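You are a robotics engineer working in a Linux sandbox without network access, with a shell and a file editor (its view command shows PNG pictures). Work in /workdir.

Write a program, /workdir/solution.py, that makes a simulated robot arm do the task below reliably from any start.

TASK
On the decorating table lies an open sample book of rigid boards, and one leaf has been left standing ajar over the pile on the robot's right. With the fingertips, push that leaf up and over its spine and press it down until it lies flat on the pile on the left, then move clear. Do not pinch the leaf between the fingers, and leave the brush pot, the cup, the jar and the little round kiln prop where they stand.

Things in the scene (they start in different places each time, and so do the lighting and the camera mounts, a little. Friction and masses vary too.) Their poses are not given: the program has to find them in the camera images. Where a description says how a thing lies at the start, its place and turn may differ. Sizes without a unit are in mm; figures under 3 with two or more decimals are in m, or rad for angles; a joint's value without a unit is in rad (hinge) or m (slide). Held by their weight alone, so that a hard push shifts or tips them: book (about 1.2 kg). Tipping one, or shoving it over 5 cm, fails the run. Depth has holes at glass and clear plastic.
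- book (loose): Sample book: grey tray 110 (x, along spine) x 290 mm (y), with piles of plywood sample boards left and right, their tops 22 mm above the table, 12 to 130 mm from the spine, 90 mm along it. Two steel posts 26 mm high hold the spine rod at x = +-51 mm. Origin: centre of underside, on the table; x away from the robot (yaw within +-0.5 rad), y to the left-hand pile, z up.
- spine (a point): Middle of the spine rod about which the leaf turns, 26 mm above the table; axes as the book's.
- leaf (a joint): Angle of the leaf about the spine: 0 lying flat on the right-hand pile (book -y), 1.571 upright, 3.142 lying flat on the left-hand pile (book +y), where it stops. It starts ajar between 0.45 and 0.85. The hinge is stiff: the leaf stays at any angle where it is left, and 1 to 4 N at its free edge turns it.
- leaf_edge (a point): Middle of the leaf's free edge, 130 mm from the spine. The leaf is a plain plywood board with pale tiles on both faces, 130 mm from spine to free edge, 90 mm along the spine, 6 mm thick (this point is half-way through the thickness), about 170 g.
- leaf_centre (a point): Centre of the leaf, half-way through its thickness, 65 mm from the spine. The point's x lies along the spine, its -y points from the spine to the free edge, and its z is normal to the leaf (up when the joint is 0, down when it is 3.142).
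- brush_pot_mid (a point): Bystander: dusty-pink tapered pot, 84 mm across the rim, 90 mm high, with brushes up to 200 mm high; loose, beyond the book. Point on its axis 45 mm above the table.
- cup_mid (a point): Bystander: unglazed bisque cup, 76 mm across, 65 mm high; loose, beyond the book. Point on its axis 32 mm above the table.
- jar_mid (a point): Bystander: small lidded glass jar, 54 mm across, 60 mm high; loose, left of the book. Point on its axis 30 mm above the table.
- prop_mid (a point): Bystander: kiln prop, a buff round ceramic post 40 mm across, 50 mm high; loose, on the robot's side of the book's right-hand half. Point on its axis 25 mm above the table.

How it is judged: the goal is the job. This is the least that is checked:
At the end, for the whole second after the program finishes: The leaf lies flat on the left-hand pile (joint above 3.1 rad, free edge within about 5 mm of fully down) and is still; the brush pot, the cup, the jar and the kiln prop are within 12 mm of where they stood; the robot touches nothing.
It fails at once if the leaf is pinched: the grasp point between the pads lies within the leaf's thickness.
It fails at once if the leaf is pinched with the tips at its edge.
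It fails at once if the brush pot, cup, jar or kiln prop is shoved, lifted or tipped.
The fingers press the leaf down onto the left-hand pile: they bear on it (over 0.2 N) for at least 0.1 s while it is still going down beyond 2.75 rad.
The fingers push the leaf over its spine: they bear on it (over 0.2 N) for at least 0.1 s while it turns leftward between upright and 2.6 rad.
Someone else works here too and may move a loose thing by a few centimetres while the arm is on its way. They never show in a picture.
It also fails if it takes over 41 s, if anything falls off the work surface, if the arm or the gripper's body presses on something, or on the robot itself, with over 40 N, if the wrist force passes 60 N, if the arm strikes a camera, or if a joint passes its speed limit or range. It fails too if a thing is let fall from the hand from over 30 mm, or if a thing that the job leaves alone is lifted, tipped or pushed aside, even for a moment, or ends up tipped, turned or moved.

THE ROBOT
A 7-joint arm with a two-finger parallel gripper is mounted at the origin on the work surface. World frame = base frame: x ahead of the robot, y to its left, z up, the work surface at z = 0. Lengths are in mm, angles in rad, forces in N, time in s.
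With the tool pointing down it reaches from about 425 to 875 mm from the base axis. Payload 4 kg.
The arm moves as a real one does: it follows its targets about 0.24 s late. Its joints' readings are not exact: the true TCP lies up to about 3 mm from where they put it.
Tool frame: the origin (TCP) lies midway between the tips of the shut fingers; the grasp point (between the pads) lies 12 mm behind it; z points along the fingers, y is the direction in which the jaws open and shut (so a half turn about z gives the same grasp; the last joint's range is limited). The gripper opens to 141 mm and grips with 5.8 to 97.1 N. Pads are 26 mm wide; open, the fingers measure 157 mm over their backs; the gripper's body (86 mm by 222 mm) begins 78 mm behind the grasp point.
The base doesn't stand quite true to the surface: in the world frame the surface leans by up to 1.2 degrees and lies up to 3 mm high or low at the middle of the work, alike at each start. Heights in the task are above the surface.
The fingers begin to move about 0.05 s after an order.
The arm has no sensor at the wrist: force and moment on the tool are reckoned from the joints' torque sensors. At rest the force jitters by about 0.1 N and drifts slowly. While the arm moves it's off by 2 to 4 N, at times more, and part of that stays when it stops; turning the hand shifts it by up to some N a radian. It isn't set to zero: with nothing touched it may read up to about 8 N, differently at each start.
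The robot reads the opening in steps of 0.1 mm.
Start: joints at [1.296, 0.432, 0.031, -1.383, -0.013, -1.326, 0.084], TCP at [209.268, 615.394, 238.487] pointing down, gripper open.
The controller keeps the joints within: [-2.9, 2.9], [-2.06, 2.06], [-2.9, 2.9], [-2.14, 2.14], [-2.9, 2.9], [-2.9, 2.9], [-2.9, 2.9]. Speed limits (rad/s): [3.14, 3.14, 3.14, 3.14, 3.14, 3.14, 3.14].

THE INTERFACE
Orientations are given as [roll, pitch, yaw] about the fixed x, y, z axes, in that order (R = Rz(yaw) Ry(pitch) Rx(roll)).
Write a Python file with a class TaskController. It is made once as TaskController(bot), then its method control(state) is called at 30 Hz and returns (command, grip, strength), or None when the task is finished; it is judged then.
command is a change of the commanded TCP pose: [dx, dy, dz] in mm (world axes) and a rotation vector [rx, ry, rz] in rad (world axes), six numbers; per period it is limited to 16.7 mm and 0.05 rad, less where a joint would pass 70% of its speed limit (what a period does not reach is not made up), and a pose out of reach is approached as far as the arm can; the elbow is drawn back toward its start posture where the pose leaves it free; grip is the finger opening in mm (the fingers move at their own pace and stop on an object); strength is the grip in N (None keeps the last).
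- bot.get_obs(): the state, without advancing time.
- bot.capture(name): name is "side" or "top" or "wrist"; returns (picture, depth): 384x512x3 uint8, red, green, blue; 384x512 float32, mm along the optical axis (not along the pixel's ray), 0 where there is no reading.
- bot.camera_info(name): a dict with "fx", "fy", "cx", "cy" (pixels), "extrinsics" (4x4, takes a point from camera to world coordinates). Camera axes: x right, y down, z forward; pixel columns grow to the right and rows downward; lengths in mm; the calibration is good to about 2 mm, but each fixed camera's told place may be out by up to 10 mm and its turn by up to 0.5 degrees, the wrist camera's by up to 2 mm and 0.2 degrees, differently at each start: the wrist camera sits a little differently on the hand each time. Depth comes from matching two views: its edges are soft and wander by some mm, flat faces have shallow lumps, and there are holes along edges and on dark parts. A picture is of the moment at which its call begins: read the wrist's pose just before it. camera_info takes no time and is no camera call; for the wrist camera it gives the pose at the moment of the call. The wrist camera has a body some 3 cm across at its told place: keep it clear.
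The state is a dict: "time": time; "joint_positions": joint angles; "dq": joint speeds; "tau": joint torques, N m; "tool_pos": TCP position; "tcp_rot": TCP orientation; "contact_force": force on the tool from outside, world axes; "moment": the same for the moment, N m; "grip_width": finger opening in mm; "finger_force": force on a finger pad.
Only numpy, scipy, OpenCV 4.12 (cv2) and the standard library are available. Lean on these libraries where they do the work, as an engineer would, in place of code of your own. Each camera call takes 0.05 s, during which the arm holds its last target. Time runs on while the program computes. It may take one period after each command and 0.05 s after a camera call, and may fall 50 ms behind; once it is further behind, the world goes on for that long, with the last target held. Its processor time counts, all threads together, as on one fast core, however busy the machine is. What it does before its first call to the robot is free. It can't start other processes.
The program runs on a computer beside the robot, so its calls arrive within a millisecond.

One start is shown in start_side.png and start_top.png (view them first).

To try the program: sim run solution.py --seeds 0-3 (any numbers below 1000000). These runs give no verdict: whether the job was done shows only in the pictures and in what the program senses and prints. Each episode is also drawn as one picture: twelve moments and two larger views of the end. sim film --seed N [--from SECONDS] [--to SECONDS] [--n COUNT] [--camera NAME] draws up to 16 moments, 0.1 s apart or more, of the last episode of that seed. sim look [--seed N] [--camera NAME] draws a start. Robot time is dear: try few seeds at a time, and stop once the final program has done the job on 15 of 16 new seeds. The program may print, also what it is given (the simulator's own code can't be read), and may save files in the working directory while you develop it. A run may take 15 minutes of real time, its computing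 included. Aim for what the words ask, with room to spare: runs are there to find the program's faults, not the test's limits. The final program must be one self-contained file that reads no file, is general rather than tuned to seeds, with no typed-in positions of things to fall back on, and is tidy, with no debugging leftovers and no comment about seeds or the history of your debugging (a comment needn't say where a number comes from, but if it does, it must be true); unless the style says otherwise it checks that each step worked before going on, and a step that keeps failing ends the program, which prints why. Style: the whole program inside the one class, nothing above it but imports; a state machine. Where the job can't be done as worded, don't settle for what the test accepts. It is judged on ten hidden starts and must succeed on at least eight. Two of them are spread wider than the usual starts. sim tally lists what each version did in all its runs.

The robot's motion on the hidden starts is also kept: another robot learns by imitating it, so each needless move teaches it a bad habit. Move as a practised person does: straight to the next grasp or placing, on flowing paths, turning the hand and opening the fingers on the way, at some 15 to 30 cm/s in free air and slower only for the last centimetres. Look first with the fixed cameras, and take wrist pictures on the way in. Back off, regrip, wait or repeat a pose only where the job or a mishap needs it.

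View /workdir/start_side.png

View /workdir/start_top.png

```bash
cd /workdir; ls -la; sim --help; sim run --help; sim look --help; sim film --help; python3 -c "import scipy,cv2;print(scipy.__version__)"; python3 -c "import matplotlib"; nproc
```

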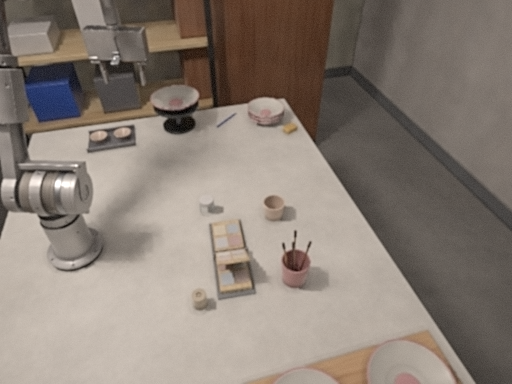

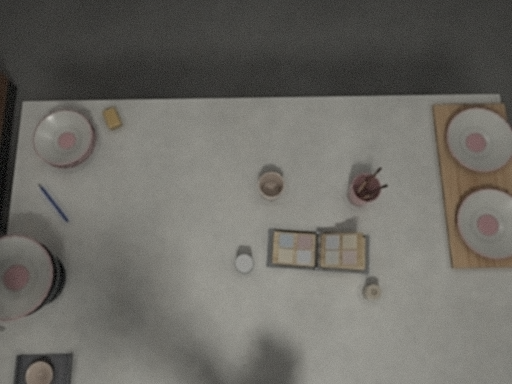

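```text
total 536
drwxr-xr-x  3 agent agent   4096 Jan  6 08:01 .
drwxr-xr-x 23 root  root    4096 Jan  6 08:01 ..
drwxr-xr-x  2 agent agent   4096 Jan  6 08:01 pics
-rw-r--r--  1 agent agent 262189 Jan  1  1970 start_side.png
-rw-r--r--  1 agent agent 268314 Jan  1  1970 start_top.png
usage: sim [-h] {run,look,film,tally} ...

positional arguments:
  {run,look,film,tally}

options:
  -h, --help            show this help message and exit
usage: sim run [-h] [--seeds SEEDS] [--film] program

positional arguments:
  program

options:
  -h, --help     show this help message and exit
  --seeds SEEDS
  --film
usage: sim look [-h] [--seed SEED] [--camera CAMERA]

options:
  -h, --help       show this help message and exit
  --seed SEED
  --camera CAMERA
usage: sim film [-h] [--seed SEED] [--from START] [--to STOP] [--n N]
                [--camera CAMERA]

options:
  -h, --help       show this help message and exit
  --seed SEED
  --from START
  --to STOP
  --n N
  --camera CAMERA
1.16.1
4
Traceback (most recent call last):
  File "<string>", line 1, in <module>
    import matplotlib
ModuleNotFoundError: No module named 'matplotlib'
```

```bash
cd /workdir; mkdir -p d; cat > probe.py <<'E'
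import numpy as np, pickle, os
class TaskController:
    def __init__(s,bot): s.bot=bot
    def control(s,st):
        o={'st':st}
        for n in ['top','side','wrist']:
            o[n]=(s.bot.camera_info(n),)+tuple(s.bot.capture(n))
        k=len([f for f in os.listdir('d') if f.startswith('p')])
        pickle.dump(o,open(f'd/p{k}.pkl','wb'))
        if k==0:
            print(st)
            for n in ['top','side','wrist']: print(n,o[n][0])
        return None
E
sim run probe.py --seeds 0-5; ls d pics; sim tally
```

```text
seed 0: ran (1.45 s)
  peaks (forces smoothed over 0.04 s; joint_speed as a share of its limit): {'wrist_N': 0.18, 'joint_speed': 0.0}
seed 1: ran (1.45 s)
  peaks (forces smoothed over 0.04 s; joint_speed as a share of its limit): {'wrist_N': 0.18, 'joint_speed': 0.0}
seed 2: ran (1.45 s)
  peaks (forces smoothed over 0.04 s; joint_speed as a share of its limit): {'wrist_N': 0.18, 'joint_speed': 0.0}
seed 3: ran (1.45 s)
  peaks (forces smoothed over 0.04 s; joint_speed as a share of its limit): {'wrist_N': 0.18, 'joint_speed': 0.0}
  printed:
    {'time': 0.0, 'joint_positions': array([ 1.29268001,  0.43251943,  0.03418966, -1.38340818, -0.01324092,
           -1.32361107,  0.085023  ]), 'dq': array([ 3.59151216e-04,  1.59466243e-04, -9.92882191e-05,  6.35340854e-05,
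            6.22670459e-04, -3.08198367e-04, -1.55527188e-04]), 'tau': array([ 1.28992116e+00, -4.36237108e+01, -1.00302826e+00,  1.78092021e+01,
           -1.19795032e+00, -2.99479741e-01, -1.09259483e-02]), 'tool_pos': array([209.59348635, 616.37913816, 238.27090169]), 'tcp_rot': array([-3.13991977e+00, -2.16753934e-03,  1.24190725e+00]), 'contact_force': array([1.49107855, 0.61838826, 1.35880772]), 'moment': array([ 0.0857775 , -0.12695797, -0.04545538]), 'finger_force': 0.0, 'grip_width': 140.452}
    top {'fx': 424.02776604870115, 'fy': 424.02776604870115, 'cx': 255.94323163514, 'cy': 193.97382733966413, 'extrinsics': array([[ 9.03367993e-02, -9.72082350e-01,  2.16552921e-01,
             3.27123725e+02],
           [-9.95878243e-01, -8.99433161e-02,  1.16929517e-02,
             3.59465431e+01],
           [ 8.11097585e-03, -2.16716646e-01, -9.76200854e-01,
             1.23409480e+03],
           [ 0.00000000e+00,  0.00000000e+00,  0.00000000e+00,
             1.00000000e+00]])}
    side {'fx': 364.02993433519447, 'fy': 364.02993433519447, 'cx': 254.4362173863541, 'cy': 185.57233219703681, 'extrinsics': array([[ 9.63729807e-01, -1.53314891e-01,  2.18447714e-01,
             3.28427400e+02],
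           [-2.65282863e-01, -6.39733281e-01,  7.21364216e-01,
            -8.37839466e+02],
           [ 2.91523967e-02, -7.53150632e-01, -6.57201844e-01,
             8.87546151e+02],
           [ 0.00000000e+00,  0.00000000e+00,  0.00000000e+00,
             1.00000000e+00]])}
    wrist {'fx': 322.3156309062674, 'fy': 322.3156309062674, 'cx': 256.09380813849185, 'cy': 190.18643323779835, 'extrinsics': array([[ 9.46325446e-01, -3.15340445e-01, -7.09123015e-02,
             2.18595878e+02],
           [-3.23210273e-01, -9.24482012e-01, -2.02158673e-01,
             6.84319484e+02],
           [-1.80834112e-03,  2.14227481e-01, -9.76782123e-01,
             4.34995650e+02],
           [ 0.00000000e+00,  0.00000000e+00,  0.00000000e+00,
             1.00000000e+00]])}
seed 4: ran (1.45 s)
  peaks (forces smoothed over 0.04 s; joint_speed as a share of its limit): {'wrist_N': 0.18, 'joint_speed': 0.0}
seed 5: ran (1.45 s)
  peaks (forces smoothed over 0.04 s; joint_speed as a share of its limit): {'wrist_N': 0.18, 'joint_speed': 0.0}
6 run
d:
p0.pkl
p1.pkl
p2.pkl
p3.pkl
p4.pkl
p5.pkl

pics:
version 1, probe.py: 6 runs, on seeds 0-5; peak wrist force 0 N, highest fall 0 mm, largest shift of a thing to be left alone 0 mm
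The program as it stands hasn't run.
```

```bash
cd /workdir; cat > v.py <<'E'
import pickle,numpy as np,cv2
def cloud(ci,d):
    v,u=np.mgrid[:384,:512]
    P=np.stack([(u-ci['cx'])/ci['fx']*d,(v-ci['cy'])/ci['fy']*d,d],-1)
    E=ci['extrinsics'];return P@E[:3,:3].T+E[:3,3]
if __name__=='__main__':
  for n in ['top','side']:
    rows=[]
    for k in range(6):
        o=pickle.load(open(f'd/p{k}.pkl','rb'));ci,im,d=o[n]
        P=cloud(ci,d)
        h=cv2.applyColorMap(np.clip((P[...,2]+20)*255/140,0,255).astype('u1'),cv2.COLORMAP_TURBO);h[d==0]=0
        sl=(slice(140,340),slice(200,440)) if n=='top' else (slice(150,350),slice(130,370))
        rows.append(np.hstack([im[sl][...,::-1],h[sl]]))
    cv2.imwrite(f'pics/{n}.png',cv2.resize(np.vstack([np.hstack(rows[i:i+2]) for i in (0,2,4)]),None,fx=2,fy=2,interpolation=cv2.INTER_NEAREST))
E
python3 v.py
```

View /workdir/pics/top.png

View /workdir/pics/side.png

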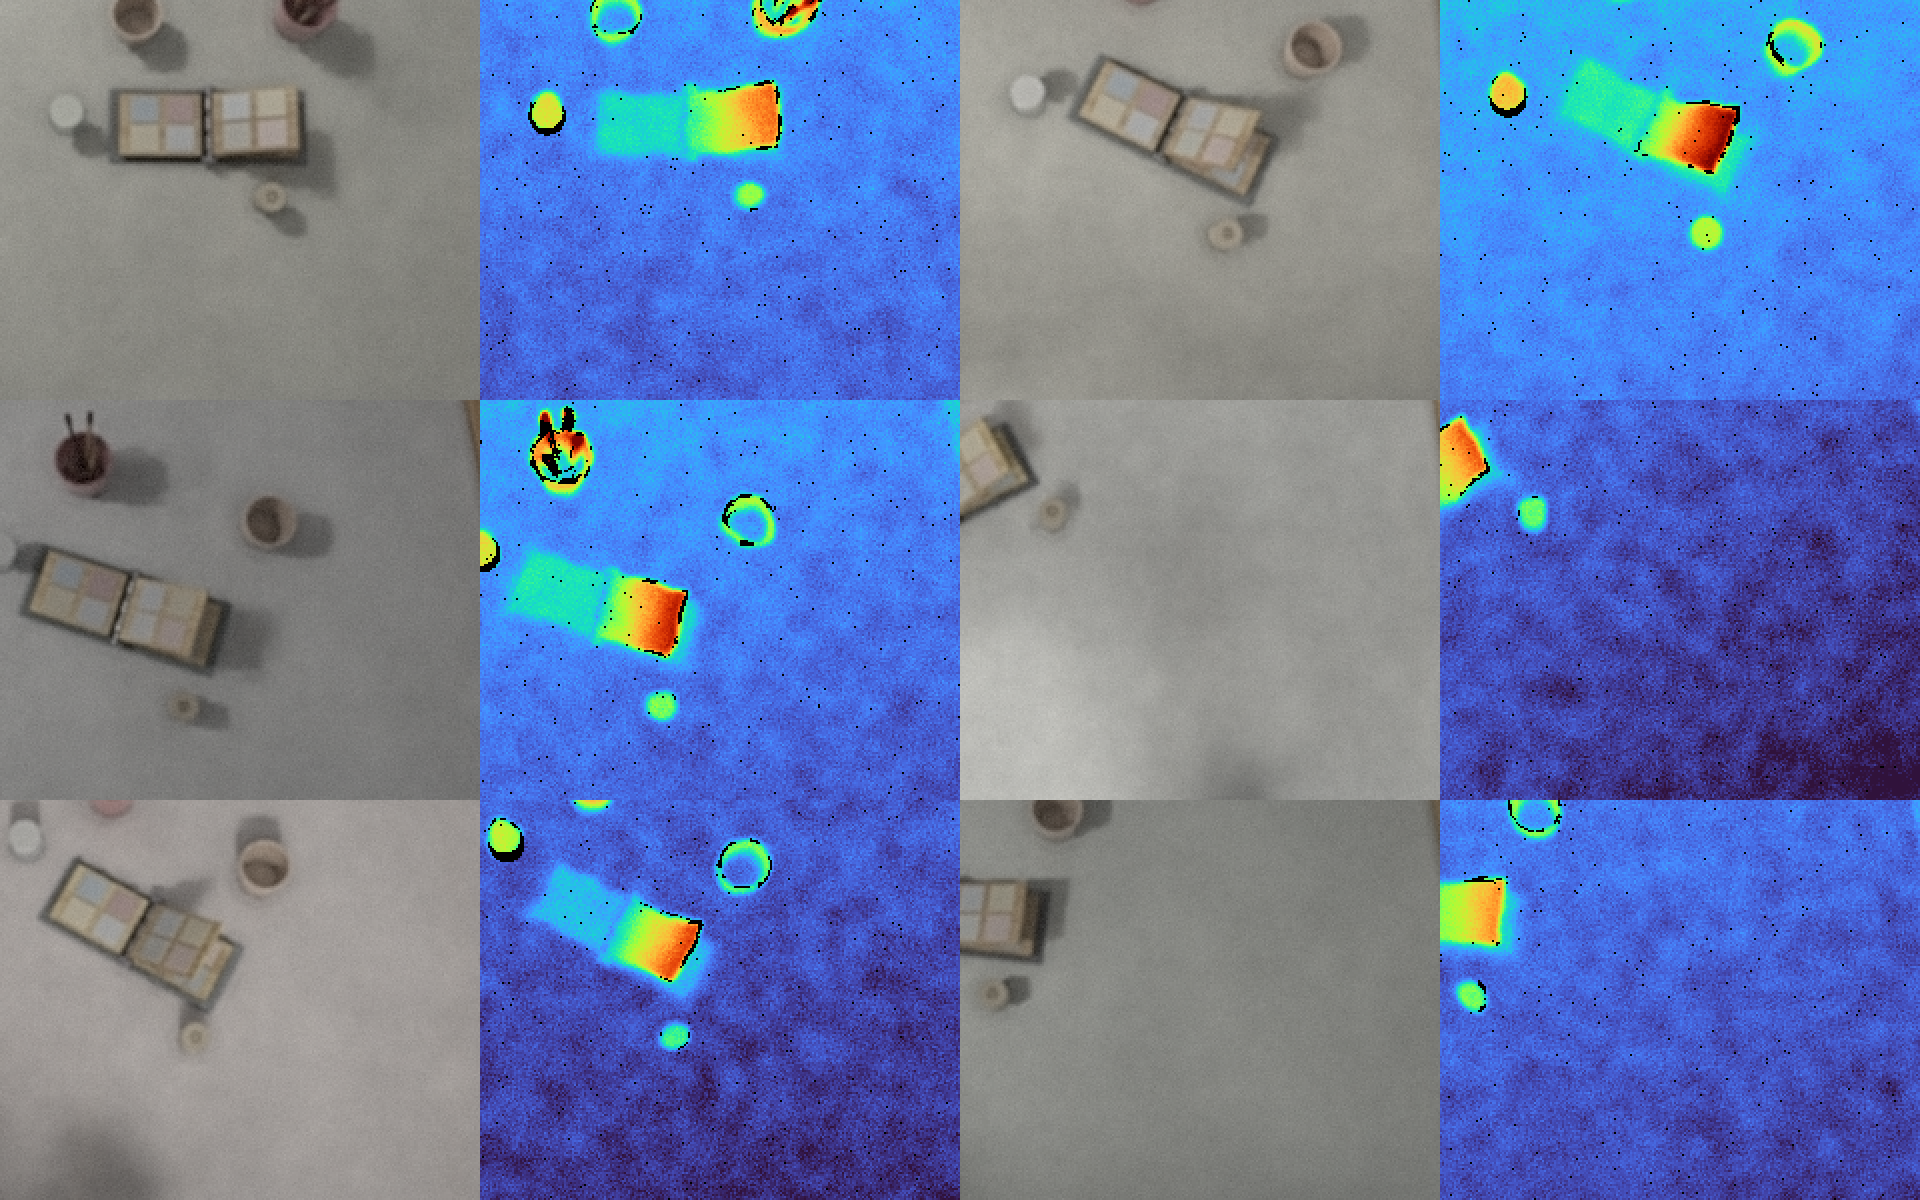

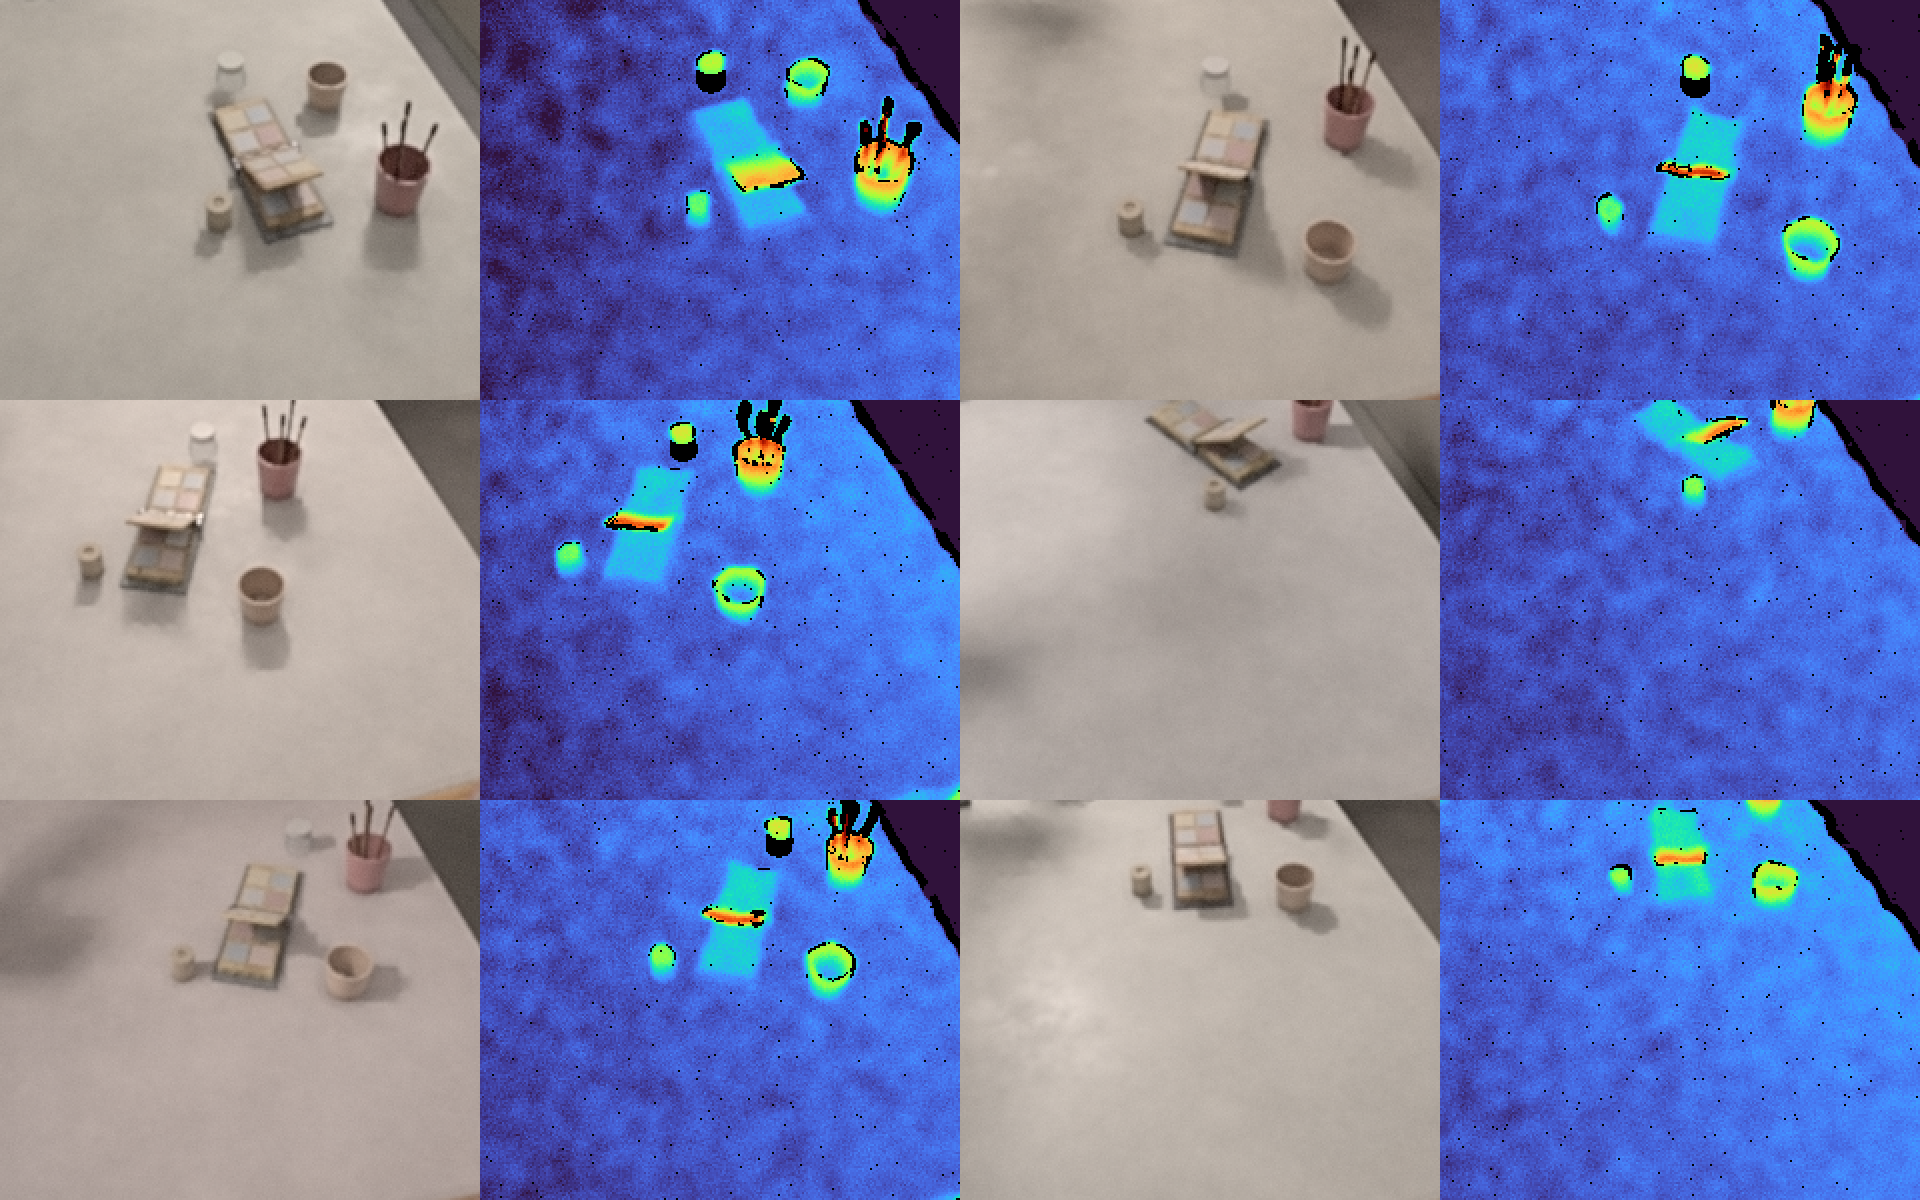

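```bash
cd /workdir; cat > v2.py <<'E'
from v import *
from scipy.spatial.transform import Rotation as R
rows=[]
for k in (0,3,5):
    o=pickle.load(open(f'd/p{k}.pkl','rb'))
    rows.append(np.hstack([o[n][1][...,::-1] for n in ['top','side','wrist']]))
    st=o['st'];Rt=R.from_euler('xyz',st['tcp_rot']).as_matrix();E=o['wrist'][0]['extrinsics']
    print((Rt.T@E[:3,:3]).round(3),Rt.T@(E[:3,3]-st['tool_pos']))
    print(o['top'][0]['extrinsics'][:3,3],o['side'][0]['extrinsics'][:3,3])
cv2.imwrite('pics/a.png',np.vstack(rows))
o=pickle.load(open(f'd/p0.pkl','rb'))
cv2.imwrite('pics/b.png',cv2.resize(o['side'][1][:130,:200,::-1],None,fx=6,fy=6,interpolation=cv2.INTER_CUBIC))
E
python3 v2.py; sim look --seed 1 --camera help; sim look --seed 1; ls pics
```

View /workdir/pics/a.png

View /workdir/pics/b.png

```text
[[-0.    -0.976 -0.216]
 [ 1.    -0.    -0.   ]
 [ 0.    -0.216  0.976]] [  67.63281193  -13.75313259 -196.55588133]
[ 327.12372503   35.94654313 1234.09480085] [ 328.42739967 -837.83946646  887.54615084]
[[-0.    -0.976 -0.216]
 [ 1.    -0.    -0.   ]
 [ 0.    -0.216  0.976]] [  67.63345521  -13.75402505 -196.55756001]
[ 299.82388761   37.49136555 1223.71268013] [ 348.40106568 -851.66207912  900.2093339 ]
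[[-0.    -0.976 -0.216]
 [ 1.    -0.    -0.   ]
 [ 0.    -0.216  0.976]] [  67.6337637   -13.75238847 -196.5576708 ]
[ 312.03981484   48.06415947 1214.48125896] [ 329.07759186 -855.39321654  907.47854359]
picture: /workdir/pics/look_2.png
a.png
b.png
look_2.png
side.png
top.png
refused: cameras: side, top, wrist
```

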